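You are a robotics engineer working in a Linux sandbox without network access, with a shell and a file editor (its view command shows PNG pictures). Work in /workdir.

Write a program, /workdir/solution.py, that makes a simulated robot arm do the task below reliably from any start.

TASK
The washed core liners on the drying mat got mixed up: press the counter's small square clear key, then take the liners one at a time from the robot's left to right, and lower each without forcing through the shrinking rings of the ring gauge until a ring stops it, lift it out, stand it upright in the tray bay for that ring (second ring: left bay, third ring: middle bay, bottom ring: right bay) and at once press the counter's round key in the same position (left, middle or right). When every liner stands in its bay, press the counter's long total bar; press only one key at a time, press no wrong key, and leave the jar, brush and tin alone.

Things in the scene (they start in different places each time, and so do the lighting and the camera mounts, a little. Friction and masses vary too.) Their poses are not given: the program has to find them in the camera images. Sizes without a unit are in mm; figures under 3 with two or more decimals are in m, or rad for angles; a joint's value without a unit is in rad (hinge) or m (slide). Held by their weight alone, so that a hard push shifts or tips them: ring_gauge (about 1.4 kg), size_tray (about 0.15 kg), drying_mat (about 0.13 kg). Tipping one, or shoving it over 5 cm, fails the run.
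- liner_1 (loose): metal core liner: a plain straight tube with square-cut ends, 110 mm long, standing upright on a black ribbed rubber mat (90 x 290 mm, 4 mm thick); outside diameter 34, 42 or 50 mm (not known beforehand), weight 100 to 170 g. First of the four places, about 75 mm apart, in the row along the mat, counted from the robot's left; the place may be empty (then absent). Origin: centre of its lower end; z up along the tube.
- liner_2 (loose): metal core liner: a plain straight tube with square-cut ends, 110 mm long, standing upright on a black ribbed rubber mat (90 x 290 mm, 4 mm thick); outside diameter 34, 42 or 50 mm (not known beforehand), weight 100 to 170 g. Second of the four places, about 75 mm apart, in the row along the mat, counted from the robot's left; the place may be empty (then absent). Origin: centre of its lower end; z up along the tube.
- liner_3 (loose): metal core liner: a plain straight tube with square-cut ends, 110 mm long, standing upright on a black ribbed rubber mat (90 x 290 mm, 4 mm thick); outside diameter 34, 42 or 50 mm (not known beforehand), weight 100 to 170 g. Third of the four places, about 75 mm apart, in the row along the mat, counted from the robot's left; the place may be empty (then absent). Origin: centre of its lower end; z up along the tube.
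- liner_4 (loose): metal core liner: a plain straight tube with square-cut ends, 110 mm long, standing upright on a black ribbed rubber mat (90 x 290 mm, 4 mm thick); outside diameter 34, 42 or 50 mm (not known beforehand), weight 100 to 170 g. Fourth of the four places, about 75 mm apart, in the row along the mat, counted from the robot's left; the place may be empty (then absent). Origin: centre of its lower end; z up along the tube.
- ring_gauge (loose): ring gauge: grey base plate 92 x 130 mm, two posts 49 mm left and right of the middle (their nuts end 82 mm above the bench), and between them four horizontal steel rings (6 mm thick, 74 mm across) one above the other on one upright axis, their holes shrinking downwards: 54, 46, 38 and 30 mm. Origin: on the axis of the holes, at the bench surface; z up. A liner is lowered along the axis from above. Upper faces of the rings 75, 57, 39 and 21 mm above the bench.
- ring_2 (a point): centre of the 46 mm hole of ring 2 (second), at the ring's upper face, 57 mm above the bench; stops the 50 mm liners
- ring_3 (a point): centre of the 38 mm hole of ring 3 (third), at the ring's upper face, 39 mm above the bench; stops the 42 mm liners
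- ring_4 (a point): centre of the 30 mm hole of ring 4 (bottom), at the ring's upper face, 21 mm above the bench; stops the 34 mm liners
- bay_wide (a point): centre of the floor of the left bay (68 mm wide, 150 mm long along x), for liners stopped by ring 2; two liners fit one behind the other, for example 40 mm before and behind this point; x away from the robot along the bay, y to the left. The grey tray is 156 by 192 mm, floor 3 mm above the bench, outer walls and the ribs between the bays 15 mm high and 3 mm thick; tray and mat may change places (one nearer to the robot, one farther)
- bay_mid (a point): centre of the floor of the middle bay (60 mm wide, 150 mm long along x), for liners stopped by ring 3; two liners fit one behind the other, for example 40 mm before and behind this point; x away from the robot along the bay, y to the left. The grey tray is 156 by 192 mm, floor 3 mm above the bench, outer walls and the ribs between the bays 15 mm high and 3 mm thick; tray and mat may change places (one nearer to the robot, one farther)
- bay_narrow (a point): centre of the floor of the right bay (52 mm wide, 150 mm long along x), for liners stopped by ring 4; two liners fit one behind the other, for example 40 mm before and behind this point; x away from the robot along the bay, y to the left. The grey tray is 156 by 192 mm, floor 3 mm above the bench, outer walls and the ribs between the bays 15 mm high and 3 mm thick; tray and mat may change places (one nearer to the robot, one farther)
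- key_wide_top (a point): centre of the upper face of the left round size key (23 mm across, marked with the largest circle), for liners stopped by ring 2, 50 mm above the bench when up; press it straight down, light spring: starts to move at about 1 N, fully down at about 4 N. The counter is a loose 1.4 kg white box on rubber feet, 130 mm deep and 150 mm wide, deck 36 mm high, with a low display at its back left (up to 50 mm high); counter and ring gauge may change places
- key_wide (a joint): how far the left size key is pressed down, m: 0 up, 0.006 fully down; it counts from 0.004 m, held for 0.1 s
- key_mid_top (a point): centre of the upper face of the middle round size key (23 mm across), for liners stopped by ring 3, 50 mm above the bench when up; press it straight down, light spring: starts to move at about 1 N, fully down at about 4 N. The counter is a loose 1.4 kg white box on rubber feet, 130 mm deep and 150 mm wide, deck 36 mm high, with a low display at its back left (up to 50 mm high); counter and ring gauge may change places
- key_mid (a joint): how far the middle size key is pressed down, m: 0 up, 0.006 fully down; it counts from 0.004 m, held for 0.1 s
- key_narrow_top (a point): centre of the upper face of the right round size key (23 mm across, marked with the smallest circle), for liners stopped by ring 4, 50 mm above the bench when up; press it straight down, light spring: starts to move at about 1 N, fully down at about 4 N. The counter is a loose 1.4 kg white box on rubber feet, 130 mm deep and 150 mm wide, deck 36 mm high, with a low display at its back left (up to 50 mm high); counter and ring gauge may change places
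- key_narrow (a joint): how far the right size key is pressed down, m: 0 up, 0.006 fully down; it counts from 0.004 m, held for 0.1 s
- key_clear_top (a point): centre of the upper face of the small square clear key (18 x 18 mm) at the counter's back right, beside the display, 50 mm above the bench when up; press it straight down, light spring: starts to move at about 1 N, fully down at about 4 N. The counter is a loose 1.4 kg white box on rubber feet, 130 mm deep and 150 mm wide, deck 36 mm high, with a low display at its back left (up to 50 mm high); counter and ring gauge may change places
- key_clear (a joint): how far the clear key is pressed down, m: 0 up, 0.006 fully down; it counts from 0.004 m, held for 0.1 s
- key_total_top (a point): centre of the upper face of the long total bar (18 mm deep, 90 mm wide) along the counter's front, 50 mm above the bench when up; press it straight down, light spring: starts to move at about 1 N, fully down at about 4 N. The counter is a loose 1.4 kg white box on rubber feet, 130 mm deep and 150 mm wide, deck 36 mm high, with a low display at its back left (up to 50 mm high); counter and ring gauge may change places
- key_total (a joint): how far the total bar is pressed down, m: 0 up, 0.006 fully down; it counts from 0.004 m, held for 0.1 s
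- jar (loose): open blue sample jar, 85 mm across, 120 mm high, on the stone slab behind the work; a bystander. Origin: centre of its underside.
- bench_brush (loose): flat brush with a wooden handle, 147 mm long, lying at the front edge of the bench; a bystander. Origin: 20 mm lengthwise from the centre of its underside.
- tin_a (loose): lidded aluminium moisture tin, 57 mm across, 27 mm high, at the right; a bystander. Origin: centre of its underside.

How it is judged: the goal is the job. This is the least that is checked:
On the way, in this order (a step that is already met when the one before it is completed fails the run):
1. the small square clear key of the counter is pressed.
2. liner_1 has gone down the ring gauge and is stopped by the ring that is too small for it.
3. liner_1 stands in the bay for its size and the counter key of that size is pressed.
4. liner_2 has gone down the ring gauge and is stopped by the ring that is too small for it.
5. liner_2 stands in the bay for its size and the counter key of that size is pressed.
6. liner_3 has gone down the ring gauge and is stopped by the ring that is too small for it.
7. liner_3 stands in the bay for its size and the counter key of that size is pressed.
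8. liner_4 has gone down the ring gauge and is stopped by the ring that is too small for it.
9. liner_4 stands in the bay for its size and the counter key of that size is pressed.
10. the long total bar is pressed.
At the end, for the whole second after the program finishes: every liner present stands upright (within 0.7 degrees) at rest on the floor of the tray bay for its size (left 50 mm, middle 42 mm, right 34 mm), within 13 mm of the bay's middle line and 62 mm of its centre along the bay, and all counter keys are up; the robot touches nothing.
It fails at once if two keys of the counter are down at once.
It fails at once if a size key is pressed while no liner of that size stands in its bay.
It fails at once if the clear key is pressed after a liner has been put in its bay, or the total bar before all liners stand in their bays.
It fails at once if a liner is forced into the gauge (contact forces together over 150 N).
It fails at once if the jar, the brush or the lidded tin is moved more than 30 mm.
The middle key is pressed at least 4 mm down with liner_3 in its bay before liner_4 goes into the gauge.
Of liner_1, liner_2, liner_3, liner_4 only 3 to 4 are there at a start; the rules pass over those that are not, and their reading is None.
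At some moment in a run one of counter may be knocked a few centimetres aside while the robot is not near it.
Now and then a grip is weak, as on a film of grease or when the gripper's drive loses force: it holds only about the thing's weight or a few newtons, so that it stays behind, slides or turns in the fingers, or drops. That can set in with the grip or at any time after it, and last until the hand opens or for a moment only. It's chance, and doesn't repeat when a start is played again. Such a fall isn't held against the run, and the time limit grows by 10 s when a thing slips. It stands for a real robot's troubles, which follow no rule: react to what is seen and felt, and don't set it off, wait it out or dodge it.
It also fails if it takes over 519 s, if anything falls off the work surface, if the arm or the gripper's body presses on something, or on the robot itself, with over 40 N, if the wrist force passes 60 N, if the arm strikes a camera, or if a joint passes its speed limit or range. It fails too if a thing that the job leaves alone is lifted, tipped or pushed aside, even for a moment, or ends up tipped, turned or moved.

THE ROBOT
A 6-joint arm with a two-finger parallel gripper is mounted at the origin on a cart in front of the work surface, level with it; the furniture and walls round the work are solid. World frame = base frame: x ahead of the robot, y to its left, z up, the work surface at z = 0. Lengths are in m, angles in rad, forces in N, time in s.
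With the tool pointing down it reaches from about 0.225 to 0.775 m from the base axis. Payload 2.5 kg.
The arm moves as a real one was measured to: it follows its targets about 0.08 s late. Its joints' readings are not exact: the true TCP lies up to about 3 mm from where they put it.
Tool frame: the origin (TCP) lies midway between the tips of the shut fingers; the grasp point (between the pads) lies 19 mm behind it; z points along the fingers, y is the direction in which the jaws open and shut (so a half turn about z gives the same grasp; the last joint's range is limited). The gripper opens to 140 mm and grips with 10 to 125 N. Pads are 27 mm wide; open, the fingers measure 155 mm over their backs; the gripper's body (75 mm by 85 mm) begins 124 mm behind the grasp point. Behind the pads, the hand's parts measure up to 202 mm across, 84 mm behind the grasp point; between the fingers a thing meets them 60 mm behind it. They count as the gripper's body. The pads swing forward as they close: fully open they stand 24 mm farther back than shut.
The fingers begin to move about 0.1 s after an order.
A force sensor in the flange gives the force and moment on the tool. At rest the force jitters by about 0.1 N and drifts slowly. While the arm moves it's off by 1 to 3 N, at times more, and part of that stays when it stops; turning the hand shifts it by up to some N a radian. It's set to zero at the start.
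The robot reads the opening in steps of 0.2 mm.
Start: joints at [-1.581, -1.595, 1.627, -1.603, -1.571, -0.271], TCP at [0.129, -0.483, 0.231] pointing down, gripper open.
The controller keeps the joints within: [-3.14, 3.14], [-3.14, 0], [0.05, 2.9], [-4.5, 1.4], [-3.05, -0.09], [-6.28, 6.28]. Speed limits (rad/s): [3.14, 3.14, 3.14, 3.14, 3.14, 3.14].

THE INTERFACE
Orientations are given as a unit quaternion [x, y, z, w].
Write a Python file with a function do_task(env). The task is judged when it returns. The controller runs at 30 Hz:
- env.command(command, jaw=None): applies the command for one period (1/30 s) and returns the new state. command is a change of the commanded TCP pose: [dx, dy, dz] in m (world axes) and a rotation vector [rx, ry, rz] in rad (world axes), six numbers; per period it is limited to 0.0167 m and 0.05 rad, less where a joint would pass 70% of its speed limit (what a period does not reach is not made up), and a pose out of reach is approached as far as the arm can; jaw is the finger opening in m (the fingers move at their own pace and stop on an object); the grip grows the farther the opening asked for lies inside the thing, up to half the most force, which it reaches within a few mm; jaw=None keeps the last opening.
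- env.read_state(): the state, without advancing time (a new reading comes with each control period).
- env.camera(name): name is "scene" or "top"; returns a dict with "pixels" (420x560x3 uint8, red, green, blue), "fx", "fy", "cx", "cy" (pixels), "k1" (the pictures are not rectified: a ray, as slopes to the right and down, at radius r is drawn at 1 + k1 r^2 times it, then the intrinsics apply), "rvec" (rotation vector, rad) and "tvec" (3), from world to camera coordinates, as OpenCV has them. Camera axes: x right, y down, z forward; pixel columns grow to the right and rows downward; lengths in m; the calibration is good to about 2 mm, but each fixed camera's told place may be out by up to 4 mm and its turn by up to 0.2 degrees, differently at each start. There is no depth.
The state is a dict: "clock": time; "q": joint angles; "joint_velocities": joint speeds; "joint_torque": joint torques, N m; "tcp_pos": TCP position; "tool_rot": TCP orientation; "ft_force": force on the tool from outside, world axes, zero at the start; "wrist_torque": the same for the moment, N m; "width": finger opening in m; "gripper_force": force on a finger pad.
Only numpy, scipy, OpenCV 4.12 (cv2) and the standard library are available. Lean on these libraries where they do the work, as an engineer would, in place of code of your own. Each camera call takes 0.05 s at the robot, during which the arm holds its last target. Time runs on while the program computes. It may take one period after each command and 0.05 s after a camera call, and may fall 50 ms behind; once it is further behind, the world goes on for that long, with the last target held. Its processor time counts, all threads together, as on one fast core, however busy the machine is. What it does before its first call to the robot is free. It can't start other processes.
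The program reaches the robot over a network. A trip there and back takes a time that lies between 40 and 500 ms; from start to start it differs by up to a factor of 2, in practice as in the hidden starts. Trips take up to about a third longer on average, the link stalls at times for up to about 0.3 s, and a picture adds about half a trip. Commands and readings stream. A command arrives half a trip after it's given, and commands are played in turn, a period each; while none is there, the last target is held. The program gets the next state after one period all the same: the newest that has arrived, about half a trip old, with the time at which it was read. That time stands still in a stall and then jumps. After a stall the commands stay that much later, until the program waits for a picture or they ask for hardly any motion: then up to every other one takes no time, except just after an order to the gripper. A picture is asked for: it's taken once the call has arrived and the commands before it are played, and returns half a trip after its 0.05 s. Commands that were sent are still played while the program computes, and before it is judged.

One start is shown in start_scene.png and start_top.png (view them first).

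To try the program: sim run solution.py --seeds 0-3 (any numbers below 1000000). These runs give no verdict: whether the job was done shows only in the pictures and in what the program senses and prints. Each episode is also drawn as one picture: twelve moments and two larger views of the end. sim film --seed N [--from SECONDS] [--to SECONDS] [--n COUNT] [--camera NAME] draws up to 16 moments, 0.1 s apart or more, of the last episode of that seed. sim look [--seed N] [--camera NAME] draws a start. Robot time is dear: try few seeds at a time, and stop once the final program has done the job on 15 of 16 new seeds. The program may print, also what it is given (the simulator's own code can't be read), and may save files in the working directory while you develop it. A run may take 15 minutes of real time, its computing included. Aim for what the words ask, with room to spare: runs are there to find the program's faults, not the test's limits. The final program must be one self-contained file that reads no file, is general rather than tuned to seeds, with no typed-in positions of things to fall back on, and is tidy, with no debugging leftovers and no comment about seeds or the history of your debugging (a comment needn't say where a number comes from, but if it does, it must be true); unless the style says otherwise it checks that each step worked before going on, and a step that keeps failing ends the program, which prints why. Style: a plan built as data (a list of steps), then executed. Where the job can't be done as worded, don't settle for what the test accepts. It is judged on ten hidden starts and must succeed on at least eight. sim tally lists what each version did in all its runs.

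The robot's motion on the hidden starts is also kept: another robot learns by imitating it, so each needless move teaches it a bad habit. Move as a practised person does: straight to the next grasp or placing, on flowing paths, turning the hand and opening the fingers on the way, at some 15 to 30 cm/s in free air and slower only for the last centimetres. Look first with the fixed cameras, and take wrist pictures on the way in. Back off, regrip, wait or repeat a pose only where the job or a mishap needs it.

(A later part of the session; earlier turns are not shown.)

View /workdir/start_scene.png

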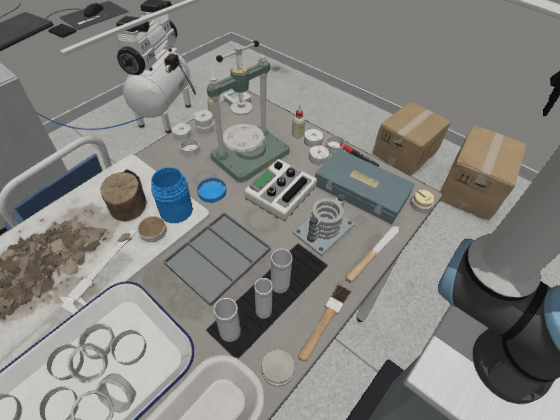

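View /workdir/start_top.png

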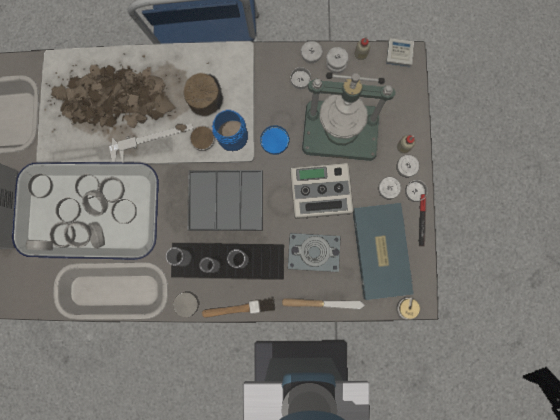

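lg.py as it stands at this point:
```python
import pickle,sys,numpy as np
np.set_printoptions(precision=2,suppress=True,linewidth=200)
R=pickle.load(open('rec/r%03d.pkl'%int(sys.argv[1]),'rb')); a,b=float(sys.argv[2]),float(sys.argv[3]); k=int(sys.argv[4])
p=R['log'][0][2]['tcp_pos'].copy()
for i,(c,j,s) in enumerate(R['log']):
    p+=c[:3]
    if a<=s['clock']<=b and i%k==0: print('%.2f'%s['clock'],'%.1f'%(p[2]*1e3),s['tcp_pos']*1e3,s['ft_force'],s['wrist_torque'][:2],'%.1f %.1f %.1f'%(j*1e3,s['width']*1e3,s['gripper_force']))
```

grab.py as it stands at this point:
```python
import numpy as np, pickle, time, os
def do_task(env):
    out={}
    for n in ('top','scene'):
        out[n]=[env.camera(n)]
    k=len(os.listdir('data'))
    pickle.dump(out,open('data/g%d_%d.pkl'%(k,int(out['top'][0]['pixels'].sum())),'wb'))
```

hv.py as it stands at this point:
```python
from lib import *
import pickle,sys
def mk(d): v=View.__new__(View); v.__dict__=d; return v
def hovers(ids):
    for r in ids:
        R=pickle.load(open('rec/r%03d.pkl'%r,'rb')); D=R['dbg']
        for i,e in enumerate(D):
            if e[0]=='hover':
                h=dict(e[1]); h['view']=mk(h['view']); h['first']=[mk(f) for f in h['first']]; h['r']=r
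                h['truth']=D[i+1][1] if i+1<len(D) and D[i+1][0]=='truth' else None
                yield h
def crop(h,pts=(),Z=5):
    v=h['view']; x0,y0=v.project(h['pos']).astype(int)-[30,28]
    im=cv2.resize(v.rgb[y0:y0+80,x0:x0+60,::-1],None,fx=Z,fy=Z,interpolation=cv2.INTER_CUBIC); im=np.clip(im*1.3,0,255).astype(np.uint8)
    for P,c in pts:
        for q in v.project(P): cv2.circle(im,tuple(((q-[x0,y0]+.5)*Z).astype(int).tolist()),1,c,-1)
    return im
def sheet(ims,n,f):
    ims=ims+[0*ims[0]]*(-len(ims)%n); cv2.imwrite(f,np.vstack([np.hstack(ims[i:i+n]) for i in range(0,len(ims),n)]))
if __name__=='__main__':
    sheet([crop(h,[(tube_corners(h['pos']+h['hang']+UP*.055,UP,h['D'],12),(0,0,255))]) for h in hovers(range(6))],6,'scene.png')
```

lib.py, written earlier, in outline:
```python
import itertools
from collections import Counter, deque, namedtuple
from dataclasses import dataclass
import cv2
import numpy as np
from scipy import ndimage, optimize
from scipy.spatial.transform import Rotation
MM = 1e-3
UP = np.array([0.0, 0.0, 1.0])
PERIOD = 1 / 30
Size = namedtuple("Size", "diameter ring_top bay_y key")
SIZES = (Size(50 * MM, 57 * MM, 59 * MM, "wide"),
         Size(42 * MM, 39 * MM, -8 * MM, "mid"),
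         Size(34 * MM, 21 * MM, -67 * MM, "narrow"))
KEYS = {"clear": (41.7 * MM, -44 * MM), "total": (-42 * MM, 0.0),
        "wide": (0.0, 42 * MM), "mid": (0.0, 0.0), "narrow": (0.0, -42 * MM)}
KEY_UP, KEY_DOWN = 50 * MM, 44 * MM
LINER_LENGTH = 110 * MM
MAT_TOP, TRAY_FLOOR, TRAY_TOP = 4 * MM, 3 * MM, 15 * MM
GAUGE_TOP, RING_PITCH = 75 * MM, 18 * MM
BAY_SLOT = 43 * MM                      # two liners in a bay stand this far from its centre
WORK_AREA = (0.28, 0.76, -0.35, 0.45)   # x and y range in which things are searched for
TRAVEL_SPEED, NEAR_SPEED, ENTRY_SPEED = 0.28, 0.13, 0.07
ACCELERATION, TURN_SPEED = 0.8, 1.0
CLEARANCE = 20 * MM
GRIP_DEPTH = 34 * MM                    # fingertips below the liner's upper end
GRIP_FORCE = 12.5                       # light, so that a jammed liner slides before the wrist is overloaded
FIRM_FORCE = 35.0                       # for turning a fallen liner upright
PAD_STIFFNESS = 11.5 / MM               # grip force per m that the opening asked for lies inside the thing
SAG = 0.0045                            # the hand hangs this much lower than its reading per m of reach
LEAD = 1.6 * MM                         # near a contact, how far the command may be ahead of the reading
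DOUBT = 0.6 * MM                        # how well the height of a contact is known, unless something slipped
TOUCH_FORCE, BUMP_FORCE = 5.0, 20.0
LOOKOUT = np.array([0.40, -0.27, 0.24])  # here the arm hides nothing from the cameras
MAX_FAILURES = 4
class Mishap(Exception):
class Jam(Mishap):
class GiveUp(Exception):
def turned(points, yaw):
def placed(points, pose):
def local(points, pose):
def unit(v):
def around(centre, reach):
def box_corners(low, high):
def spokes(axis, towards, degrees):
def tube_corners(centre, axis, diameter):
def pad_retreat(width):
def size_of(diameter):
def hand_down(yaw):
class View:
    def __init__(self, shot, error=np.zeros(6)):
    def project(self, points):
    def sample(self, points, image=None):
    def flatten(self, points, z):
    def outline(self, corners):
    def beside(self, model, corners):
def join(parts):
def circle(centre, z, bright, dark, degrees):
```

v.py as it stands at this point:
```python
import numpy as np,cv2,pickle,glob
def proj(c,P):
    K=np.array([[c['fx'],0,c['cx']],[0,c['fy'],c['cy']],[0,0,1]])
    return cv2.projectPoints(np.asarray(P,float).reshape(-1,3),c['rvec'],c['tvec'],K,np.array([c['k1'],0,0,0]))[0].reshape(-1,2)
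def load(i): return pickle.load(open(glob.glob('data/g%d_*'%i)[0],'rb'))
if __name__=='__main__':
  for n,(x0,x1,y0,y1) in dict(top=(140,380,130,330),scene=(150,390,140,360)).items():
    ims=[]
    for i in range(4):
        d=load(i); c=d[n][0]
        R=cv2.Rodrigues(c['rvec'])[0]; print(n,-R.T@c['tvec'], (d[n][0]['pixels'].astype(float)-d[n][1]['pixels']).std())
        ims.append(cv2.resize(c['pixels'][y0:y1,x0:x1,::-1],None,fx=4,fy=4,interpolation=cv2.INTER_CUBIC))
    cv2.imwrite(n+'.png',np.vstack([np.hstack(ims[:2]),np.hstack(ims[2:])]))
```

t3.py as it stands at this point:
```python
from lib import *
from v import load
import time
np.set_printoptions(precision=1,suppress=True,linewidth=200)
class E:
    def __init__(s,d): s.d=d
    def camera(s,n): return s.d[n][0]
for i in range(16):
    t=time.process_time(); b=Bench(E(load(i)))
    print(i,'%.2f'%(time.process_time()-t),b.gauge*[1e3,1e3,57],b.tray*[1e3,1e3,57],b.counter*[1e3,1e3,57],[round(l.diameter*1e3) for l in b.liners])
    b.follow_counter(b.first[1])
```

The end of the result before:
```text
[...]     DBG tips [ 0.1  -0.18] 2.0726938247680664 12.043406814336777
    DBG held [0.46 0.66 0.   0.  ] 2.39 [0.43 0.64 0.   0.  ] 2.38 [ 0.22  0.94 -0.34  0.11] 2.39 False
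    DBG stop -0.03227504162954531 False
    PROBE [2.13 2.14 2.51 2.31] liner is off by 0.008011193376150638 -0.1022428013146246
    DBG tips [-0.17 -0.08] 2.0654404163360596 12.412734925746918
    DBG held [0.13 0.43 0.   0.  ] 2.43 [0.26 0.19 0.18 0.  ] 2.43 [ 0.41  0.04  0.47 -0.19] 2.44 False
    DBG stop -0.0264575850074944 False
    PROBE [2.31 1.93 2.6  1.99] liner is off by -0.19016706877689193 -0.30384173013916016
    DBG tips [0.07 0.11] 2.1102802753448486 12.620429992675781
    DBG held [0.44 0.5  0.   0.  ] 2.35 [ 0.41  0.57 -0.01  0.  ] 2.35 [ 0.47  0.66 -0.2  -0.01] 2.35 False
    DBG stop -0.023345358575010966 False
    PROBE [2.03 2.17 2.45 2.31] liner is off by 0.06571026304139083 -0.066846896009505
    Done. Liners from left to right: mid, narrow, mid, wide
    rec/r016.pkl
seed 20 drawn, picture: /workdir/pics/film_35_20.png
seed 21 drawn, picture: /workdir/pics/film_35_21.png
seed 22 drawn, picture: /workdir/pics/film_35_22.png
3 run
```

```bash
cd /workdir; cat > pv.py <<'E'
import pickle,sys,cv2,numpy as np
R=pickle.load(open('rec/r%03d.pkl'%int(sys.argv[1]),'rb')); P=R['pics']; print([(i,p[0]) for i,p in enumerate(P)])
ims=[]
for i in map(int,sys.argv[2:]):
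    x0,y0=(110,120) if P[i][0]=='top' else (130,140)
    ims.append(cv2.resize(P[i][1]['pixels'][y0:y0+200,x0:x0+230,::-1],None,fx=4,fy=4,interpolation=cv2.INTER_CUBIC))
ims+=[0*ims[0]]*(len(ims)%2)
cv2.imwrite('top.png',np.vstack([np.hstack(ims[i:i+2]) for i in range(0,len(ims),2)]))
E
python3 pv.py 15 8 9 -2 -1; python3 lg.py 15 85 90 4
```

View /workdir/top.png

```text
[(0, 'top'), (1, 'scene'), (2, 'scene'), (3, 'scene'), (4, 'scene'), (5, 'scene'), (6, 'scene'), (7, 'scene'), (8, 'scene'), (9, 'top'), (10, 'top'), (11, 'scene'), (12, 'top'), (13, 'scene'), (14, 'top'), (15, 'scene'), (16, 'top'), (17, 'scene')]
85.00 121.3 [626.64 -40.48 121.12] [ 1.29  0.89 -1.41] [ 0.21 -0.05] 40.9 41.3 12.8
85.11 121.3 [626.64 -40.59 121.1 ] [ 0.75  1.08 -1.53] [ 0.29 -0.06] 40.9 41.3 12.9
85.25 121.3 [626.65 -40.74 121.11] [ 1.1   1.63 -1.5 ] [ 0.39 -0.07] 40.9 41.3 12.9
85.39 121.3 [626.65 -40.91 121.13] [ 0.73  1.66 -1.41] [ 0.49 -0.07] 40.9 41.3 12.9
85.53 121.3 [626.65 -40.76 121.1 ] [ 0.81  1.38 -1.83] [ 0.39 -0.08] 40.9 41.3 12.8
85.67 121.3 [626.61 -38.68 121.08] [ 1.    0.19 -1.5 ] [ 0.02 -0.01] 40.9 41.3 12.8
85.78 121.3 [626.62 -37.49 121.12] [ 0.95  0.82 -1.56] [ 0.04 -0.02] 40.9 41.3 12.8
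85.92 121.4 [626.62 -37.4  121.09] [ 0.92  0.54 -1.13] [ 0. -0.] 40.9 41.3 12.8
86.06 126.2 [626.61 -37.42 121.09] [ 0.62  0.49 -1.52] [ 0.01 -0.01] 40.9 41.3 12.8
86.17 141.0 [626.61 -37.39 121.09] [ 0.83  0.52 -1.51] [ 0.   -0.01] 40.9 41.3 12.8
86.31 158.4 [626.6  -37.4  121.15] [ 0.83  0.43 -1.68] [ 0.01 -0.01] 40.9 41.3 12.8
86.41 179.8 [626.49 -37.38 122.56] [ 1.07  1.26 -2.69] [ 0.01 -0.01] 40.9 41.3 12.8
86.57 206.0 [626.46 -37.38 135.32] [ 0.79 -0.14 -2.3 ] [ 0.   -0.01] 40.9 41.3 12.8
86.72 218.0 [626.63 -37.41 154.69] [ 0.69  0.44 -2.25] [-0.   -0.01] 40.9 41.3 12.8
86.81 219.0 [626.52 -37.17 166.67] [ 0.87 -0.64 -2.92] [-0.03 -0.02] 40.9 41.3 12.8
86.99 219.0 [624.77 -29.23 200.67] [ 1.75 -0.96 -1.89] [-0.18 -0.06] 40.9 41.3 12.8
87.08 218.9 [622.14 -17.4  213.45] [ 1.94 -0.64 -0.14] [-0.18 -0.06] 40.9 41.3 12.8
87.24 218.9 [613.8   17.   218.87] [ 0.2  -1.58 -0.67] [-0.07 -0.02] 40.9 41.3 12.8
87.38 216.7 [605.07  53.04 218.84] [ 1.38 -1.61 -1.89] [ 0. -0.] 40.9 41.3 12.8
87.53 198.8 [595.28  93.92 218.81] [ 0.95  0.01 -1.43] [ 0.01 -0.  ] 40.9 41.3 12.8
87.67 164.9 [586.16 131.94 218.8 ] [ 1.15 -0.12 -1.08] [0.09 0.02] 40.9 41.3 12.8
87.80 130.8 [579.2  161.18 217.04] [ 0.15  2.06 -0.67] [0.16 0.05] 40.9 41.3 12.8
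87.92 107.8 [575.3  178.71 203.6 ] [-0.51  0.68  1.09] [0.13 0.03] 40.9 41.3 12.8
88.04 90.8 [572.91 188.31 176.67] [1.76 0.97 0.04] [0.1  0.02] 40.9 41.3 12.8
88.19 81.5 [571.36 193.1  137.17] [ 2.9   1.78 -2.03] [0.05 0.01] 40.9 41.3 12.8
88.33 80.2 [570.99 193.84 111.56] [ 0.22 -0.81 -2.24] [0.01 0.01] 40.9 41.3 12.8
88.46 79.5 [571.11 193.88  93.88] [-0.39  0.67 -1.58] [0.01 0.  ] 40.9 41.3 12.8
88.56 79.2 [570.96 193.86  84.35] [ 1.07  0.42 -2.62] [0.01 0.01] 40.9 41.3 12.8
88.68 79.0 [571.02 193.88  80.45] [ 0.89 -0.19 -1.76] [0.01 0.01] 40.9 41.3 12.8
88.86 80.0 [571.34 193.91  79.82] [-0.58  0.12  6.37] [-0.08  0.75] 40.9 41.3 13.1
88.99 80.0 [571.5  193.94  79.72] [-0.82  0.22  8.16] [-0.1   0.76] 55.9 41.3 13.1
89.13 80.0 [571.58 193.95  79.64] [-0.38 -0.18  8.87] [-0.09  0.74] 55.9 41.3 13.1
89.27 80.5 [571.32 193.91  79.9 ] [ 0.47 -0.17 -0.74] [-0.01 -0.  ] 55.9 41.3 12.5
89.34 87.9 [571.31 193.9   80.  ] [0.91 0.16 0.41] [ 0.   -0.01] 55.9 51.4 0.0
89.50 104.1 [571.3  193.9   80.01] [0.73 0.28 0.43] [ 0.01 -0.  ] 55.9 56.0 0.0
89.65 121.4 [571.2  193.87  80.8 ] [ 0.98  0.5  -0.72] [ 0.01 -0.01] 55.9 56.0 0.0
89.79 135.7 [571.05 193.87  89.52] [ 0.63  0.31 -0.66] [-0. -0.] 0.0 56.0 0.0
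89.88 143.8 [571.19 193.88  99.43] [ 0.13  0.27 -0.92] [-0.   -0.02] 0.0 56.0 0.0
```

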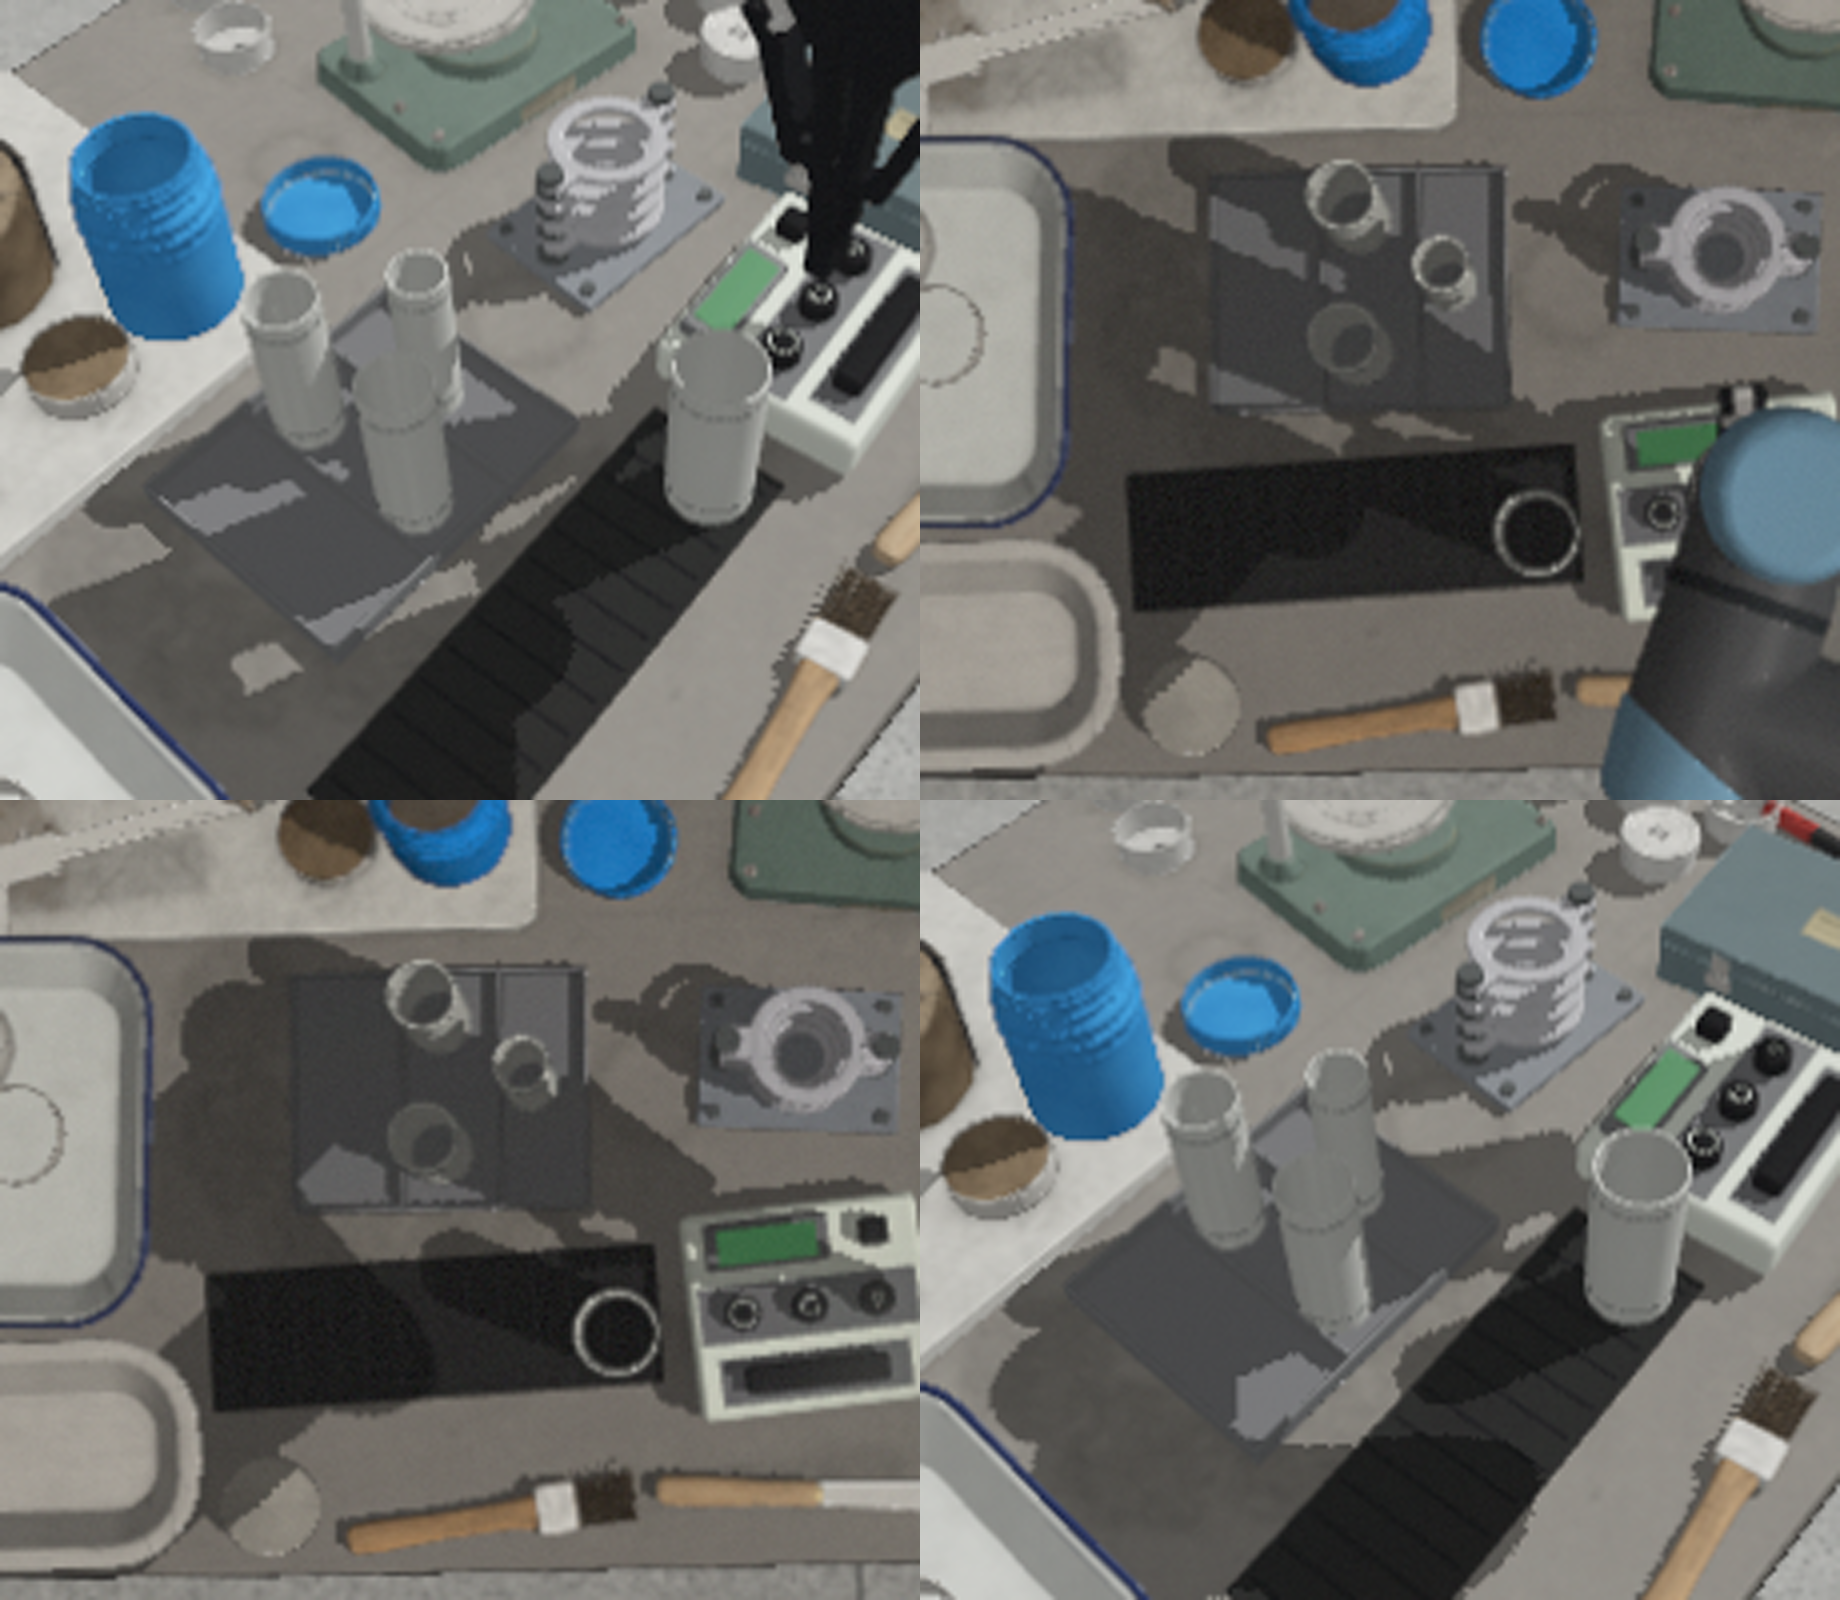

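```bash
cd /workdir; sim run grab.py --seeds 100-139 | grep -c ran; cat > t8.py <<'E'
from hv import *
import builtins,lib
np.set_printoptions(precision=2,suppress=True,linewidth=200)
def feats(v,l,others,p=None):
    g,o=tube_models(v,l.centre,UP,l.diameter); r=rim_model(l.diameter,l.head[2])+np.r_[l.centre[:2],0]
    M=[r,g,o]
    for k in others:
        if np.linalg.norm(k.centre-v.eye)<np.linalg.norm(l.centre-v.eye): M=[v.beside(m,tube_corners(k.centre,k.axis,k.diameter)) for m in M]
    r,g,o=M
    S=level_grid(around((0,0),.006),0,.001).reshape(-1,1,3)
    f=np.array([contrast(v,r[:,None]+S),contrast(v,g[:,None]+S),colour_step(v,o[:,None]+S)]); t=np.array([1,3,1])@f; i=t.argmax()
    return np.r_[f[:,i],t[i],S[i,0,:2]*1e3]
T=[];F=[]
for r in (0,1,5,9,10,11,12,15,16,17):
    R=pickle.load(open('rec/r%03d.pkl'%r,'rb')); P=R['pics']
    class E:
        def camera(s,n): return next(p[1] for p in P if p[0]==n)
    b=Bench(E()); L=b.liners; home=[l.centre for l in L]
    for n in range(len(L)+1):
        if 2+2*n>=len(P) or P[2+2*n][0]!='scene' or (r==15 and n>3): break
        if n:
            l=L[n-1]; l.size=size_of(l.diameter); others=[o.centre[:2] for o in L if o is not l]
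            l.stand_at(max([placed(np.array([x,l.size.bay_y,TRAY_FLOOR]),b.tray) for x in b.slots(l)],key=lambda f:min(np.linalg.norm(f[:2]-p) for p in others)))
        v=View(P[2+2*n][1],b.errors['scene'])
        for i,l in enumerate(L):
            T.append(np.r_[r,n,i,feats(v,l,[o for o in L if o is not l])])
            gh=[home[i]] if i<n else [placed(np.array([x,size_of(l.diameter).bay_y,.058]),b.tray) for x in b.slots(l)]
            gh.append(np.r_[b.gauge[:2],size_of(l.diameter).ring_top+.055])
            for c in gh:
                if min(np.linalg.norm((c-o.centre)[:2]) for o in L)>.03: F.append(np.r_[r,n,i,feats(v,Liner(c,l.diameter,UP),L)])
T=np.array(T);F=np.array(F)
print(len(T));print(T[np.argsort(T[:,6])][:12]);print(np.percentile(T[:,3:],[0,5,50,95,100],axis=0));print(F[np.argsort(-F[:,6])][:10]);print(np.percentile(F[:,3:7],[50,95,100],axis=0))
E
python3 t8.py
cat > t3.py <<'E'
from lib import *
from v import load
import lib,os
from multiprocessing import Pool
np.set_printoptions(precision=2,suppress=True,linewidth=200)
class E:
    def __init__(s,d): s.d=d
    def camera(s,n): return s.d[n][0]
def one(i):
    try: b=Bench(E(load(i)))
    except GiveUp as e: return str((i,e))
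    sc=[[contrast(v,placed(m,p)) for m,p in ((MAT,b.mat),(GAUGE,b.gauge),(TRAY,b.tray),(COUNTER,b.counter))]+[min(contrast(v,rim_model(l.diameter,.114)+np.r_[l.centre[:2],0]) for l in b.liners)] for v in b.first]
    return '%d %s %s %s tray %s err %.1f'%(i,[round(l.diameter*1e3) for l in b.liners],np.array(sc[0]),np.array(sc[1]),b.tray,np.abs(np.array(list(b.errors.values()))/np.r_[[.002]*3,[.00175]*3]).max())
with Pool(4) as p: print('\n'.join(p.map(one,range(16,len(os.listdir('data'))))))
E
python3 t3.py
```

```text
40
164
[[15.    3.    2.    0.27  0.35  1.15  2.45  0.    1.  ]
 [16.    2.    1.    1.24  0.22  0.87  2.76  0.    1.  ]
 [16.    4.    1.    1.08  0.29  0.86  2.82  0.    1.  ]
 [16.    3.    1.    1.27  0.27  0.89  2.98  0.    1.  ]
 [ 0.    1.    0.    0.97  0.28  1.18  2.99 -1.    2.  ]
 [ 0.    2.    0.    0.96  0.28  1.18  2.99 -1.    2.  ]
 [ 0.    3.    0.    0.97  0.28  1.18  2.99 -1.    2.  ]
 [16.    2.    0.    1.18  0.28  0.99  3.01  0.    1.  ]
 [16.    3.    0.    1.18  0.29  1.    3.05  0.    1.  ]
 [16.    1.    0.    1.17  0.3   1.    3.06  0.    1.  ]
 [12.    2.    1.    1.32  0.25  1.03  3.11 -1.    0.  ]
 [ 9.    2.    1.    1.45  0.18  1.15  3.13  0.    0.  ]]
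[[ 0.27  0.12  0.86  2.45 -2.   -1.  ]
 [ 0.75  0.18  1.    3.05 -1.   -1.  ]
 [ 1.49  0.29  1.38  3.7   0.    0.  ]
 [ 2.1   0.44  1.97  4.56  1.    2.  ]
 [ 2.39  0.48  2.5   5.33  1.    4.  ]]
[[12.    0.    3.    0.07  0.44  0.79  2.19  3.   -6.  ]
 [12.    1.    3.    0.06  0.44  0.79  2.18  3.   -6.  ]
 [12.    4.    3.    0.07  0.44  0.79  2.17  3.   -6.  ]
 [12.    3.    3.    0.07  0.44  0.78  2.16  3.   -6.  ]
 [12.    2.    3.    0.06  0.43  0.78  2.14  3.   -6.  ]
 [16.    4.    1.    0.16  0.4   0.78  2.13 -6.    5.  ]
 [16.    3.    1.    0.16  0.39  0.73  2.05 -6.    5.  ]
 [16.    2.    1.    0.11  0.38  0.75  2.01 -6.    5.  ]
 [16.    4.    2.    0.11  0.37  0.79  2.01 -6.   -2.  ]
 [16.    4.    0.    0.11  0.37  0.79  2.01 -6.   -2.  ]]
[[0.06 0.14 0.44 0.92]
 [0.18 0.38 0.78 1.92]
 [0.27 0.44 0.87 2.19]]
(16, GiveUp('there are no liners on the mat'))
17 [34, 42, 50] [1.88 1.42 1.41 1.88 1.57] [1.77 1.31 0.41 1.41 1.35] tray [ 0.46  0.2  -0.04] err 0.8
18 [42, 34, 42, 50] [2.16 1.29 1.16 2.11 1.45] [1.84 1.42 1.4  1.43 1.79] tray [0.61 0.21 0.  ] err 0.7
19 [42, 34, 42, 50] [2.18 1.53 1.58 2.03 1.6 ] [1.95 1.38 0.95 1.49 1.66] tray [0.62 0.19 0.03] err 2.0
20 [42, 34, 42, 50] [2.07 1.32 1.08 2.19 1.69] [1.76 1.18 1.26 1.6  1.23] tray [ 0.47  0.2  -0.04] err 0.5
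21 [42, 34, 50] [1.98 1.53 1.38 1.83 1.45] [1.94 1.48 0.49 1.51 1.4 ] tray [0.47 0.2  0.02] err 0.5
22 [42, 34, 42, 50] [2.19 1.19 1.52 1.92 1.66] [1.67 1.23 1.08 1.4  1.28] tray [ 0.47  0.21 -0.  ] err 1.7
23 [42, 42, 50] [2.04 1.32 1.07 1.88 1.4 ] [2.01 1.38 0.06 1.34 1.38] tray [ 0.63  0.2  -0.03] err 0.7
24 [42, 42, 50] [1.93 1.37 1.39 2.1  1.61] [1.69 1.32 0.35 1.59 1.28] tray [ 0.47  0.2  -0.02] err 0.6
25 [42, 42, 50] [1.83 1.03 1.06 1.97 1.4 ] [ 1.73  1.06 -0.39  1.65  1.05] tray [ 0.6  0.2 -0. ] err 1.0
26 [34, 42, 50] [2.27 1.56 1.44 2.02 1.58] [1.78 1.52 1.28 1.58 1.6 ] tray [ 0.61  0.19 -0.02] err 2.1
27 [42, 34, 42] [1.91 0.84 0.82 1.83 1.33] [1.83 0.48 0.12 1.26 0.85] tray [0.46 0.19 0.02] err 0.8
28 [42, 42, 50] [1.87 1.21 1.03 1.99 1.44] [1.52 1.27 0.   1.62 1.12] tray [ 0.46  0.2  -0.05] err 0.7
29 [42, 34, 42] [2.17 1.28 1.38 1.85 1.61] [2.15 1.35 0.91 1.27 1.42] tray [ 0.46  0.2  -0.02] err 1.5
30 [42, 34, 42] [2.02 0.97 1.3  1.87 1.5 ] [2.08 1.21 1.17 1.68 1.49] tray [0.46 0.2  0.01] err 0.8
31 [42, 34, 42, 50] [1.93 1.33 1.59 1.9  1.36] [1.77 1.35 0.57 1.54 1.47] tray [0.62 0.2  0.03] err 0.7
32 [42, 34, 42, 50] [2.02 1.21 1.19 1.86 1.52] [1.82 1.17 1.34 1.46 1.33] tray [0.47 0.2  0.01] err 0.5
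33 [42, 34, 42] [2.09 1.35 1.15 2.04 1.41] [1.61 1.15 0.25 1.53 1.11] tray [ 0.47  0.2  -0.01] err 1.2
34 [42, 34, 42, 50] [1.94 1.04 1.2  1.91 1.44] [1.74 1.23 0.49 1.5  1.63] tray [ 0.62  0.2  -0.04] err 0.9
35 [42, 34, 42] [2.1  1.54 1.48 2.08 1.69] [1.89 1.27 1.05 1.33 1.41] tray [ 0.47  0.2  -0.04] err 1.1
36 [42, 34, 50] [2.21 1.41 1.48 1.85 1.52] [2.02 1.47 0.81 1.35 1.7 ] tray [0.61 0.2  0.  ] err 0.6
37 [34, 42, 50] [1.85 1.05 1.05 2.01 1.32] [1.76 0.94 0.39 1.5  1.31] tray [ 0.62  0.19 -0.01] err 1.8
38 [42, 34, 50] [1.89 1.   1.29 1.9  1.51] [2.   1.14 0.79 1.68 1.64] tray [0.62 0.19 0.02] err 1.1
39 [42, 42, 50] [1.97 1.26 0.89 1.93 1.57] [1.71 1.23 0.35 1.35 1.27] tray [ 0.6   0.2  -0.02] err 0.9
40 [42, 34, 42, 50] [1.83 1.   1.25 1.76 1.55] [1.55 1.27 0.44 1.35 1.12] tray [ 0.47  0.2  -0.03] err 0.6
41 [42, 34, 50] [2.06 1.42 1.55 1.99 1.55] [2.03 1.33 1.   1.38 1.64] tray [0.62 0.19 0.03] err 1.0
42 [42, 34, 42, 50] [2.   1.44 1.18 1.95 1.54] [1.57 1.33 0.18 1.32 1.  ] tray [0.46 0.2  0.02] err 0.9
43 [42, 42, 50] [1.84 1.13 0.97 1.94 1.3 ] [1.68 1.22 0.77 1.6  1.1 ] tray [ 0.47  0.2  -0.  ] err 0.6
44 [42, 34, 42, 50] [2.12 1.33 1.09 2.22 1.79] [1.8  1.16 0.95 1.67 1.7 ] tray [ 0.61  0.2  -0.01] err 0.7
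45 [42, 42, 50] [1.95 1.18 1.04 1.94 1.59] [1.76 1.31 0.91 1.38 1.33] tray [ 0.46  0.19 -0.03] err 0.4
46 [42, 34, 42] [1.89 1.53 1.23 1.88 1.45] [1.98 1.32 0.78 1.66 1.89] tray [0.61 0.2  0.03] err 1.0
47 [42, 42, 50] [2.1  1.4  1.02 1.89 1.4 ] [1.87 1.41 0.32 1.34 1.61] tray [ 0.62  0.2  -0.01] err 0.7
48 [42, 42, 50] [1.84 1.4  0.55 2.   1.46] [ 1.72  1.14 -0.15  1.62  0.72] tray [ 0.38 -0.24  0.01] err 0.7
49 [42, 34, 42, 50] [1.73 1.26 0.55 1.88 1.35] [ 1.57  1.24 -0.03  1.46  1.19] tray [ 0.39 -0.24  0.01] err 0.3
50 [42, 34, 42, 50] [2.2  1.24 0.86 2.04 1.53] [1.78 1.24 0.43 1.61 1.55] tray [0.61 0.2  0.03] err 0.9
51 [34, 42, 50] [1.83 1.12 0.79 1.88 1.57] [1.54 1.03 0.42 1.43 1.  ] tray [0.47 0.19 0.05] err 1.9
52 [42, 34, 42, 50] [2.   1.46 1.14 1.67 1.56] [1.87 1.43 0.95 1.5  1.23] tray [ 0.46  0.19 -0.01] err 0.7
53 [42, 34, 42, 50] [1.93 1.51 1.39 1.91 1.47] [1.75 1.45 0.61 1.82 1.48] tray [0.47 0.19 0.01] err 0.7
54 [42, 42, 50] [1.77 1.08 0.96 2.06 1.42] [1.92 1.21 0.31 1.43 1.13] tray [0.47 0.2  0.04] err 0.8
55 [42, 34, 42, 50] [1.8  1.13 1.4  2.02 1.66] [ 1.71  1.23 -0.15  1.63  1.14] tray [ 0.47  0.2  -0.04] err 0.8
```

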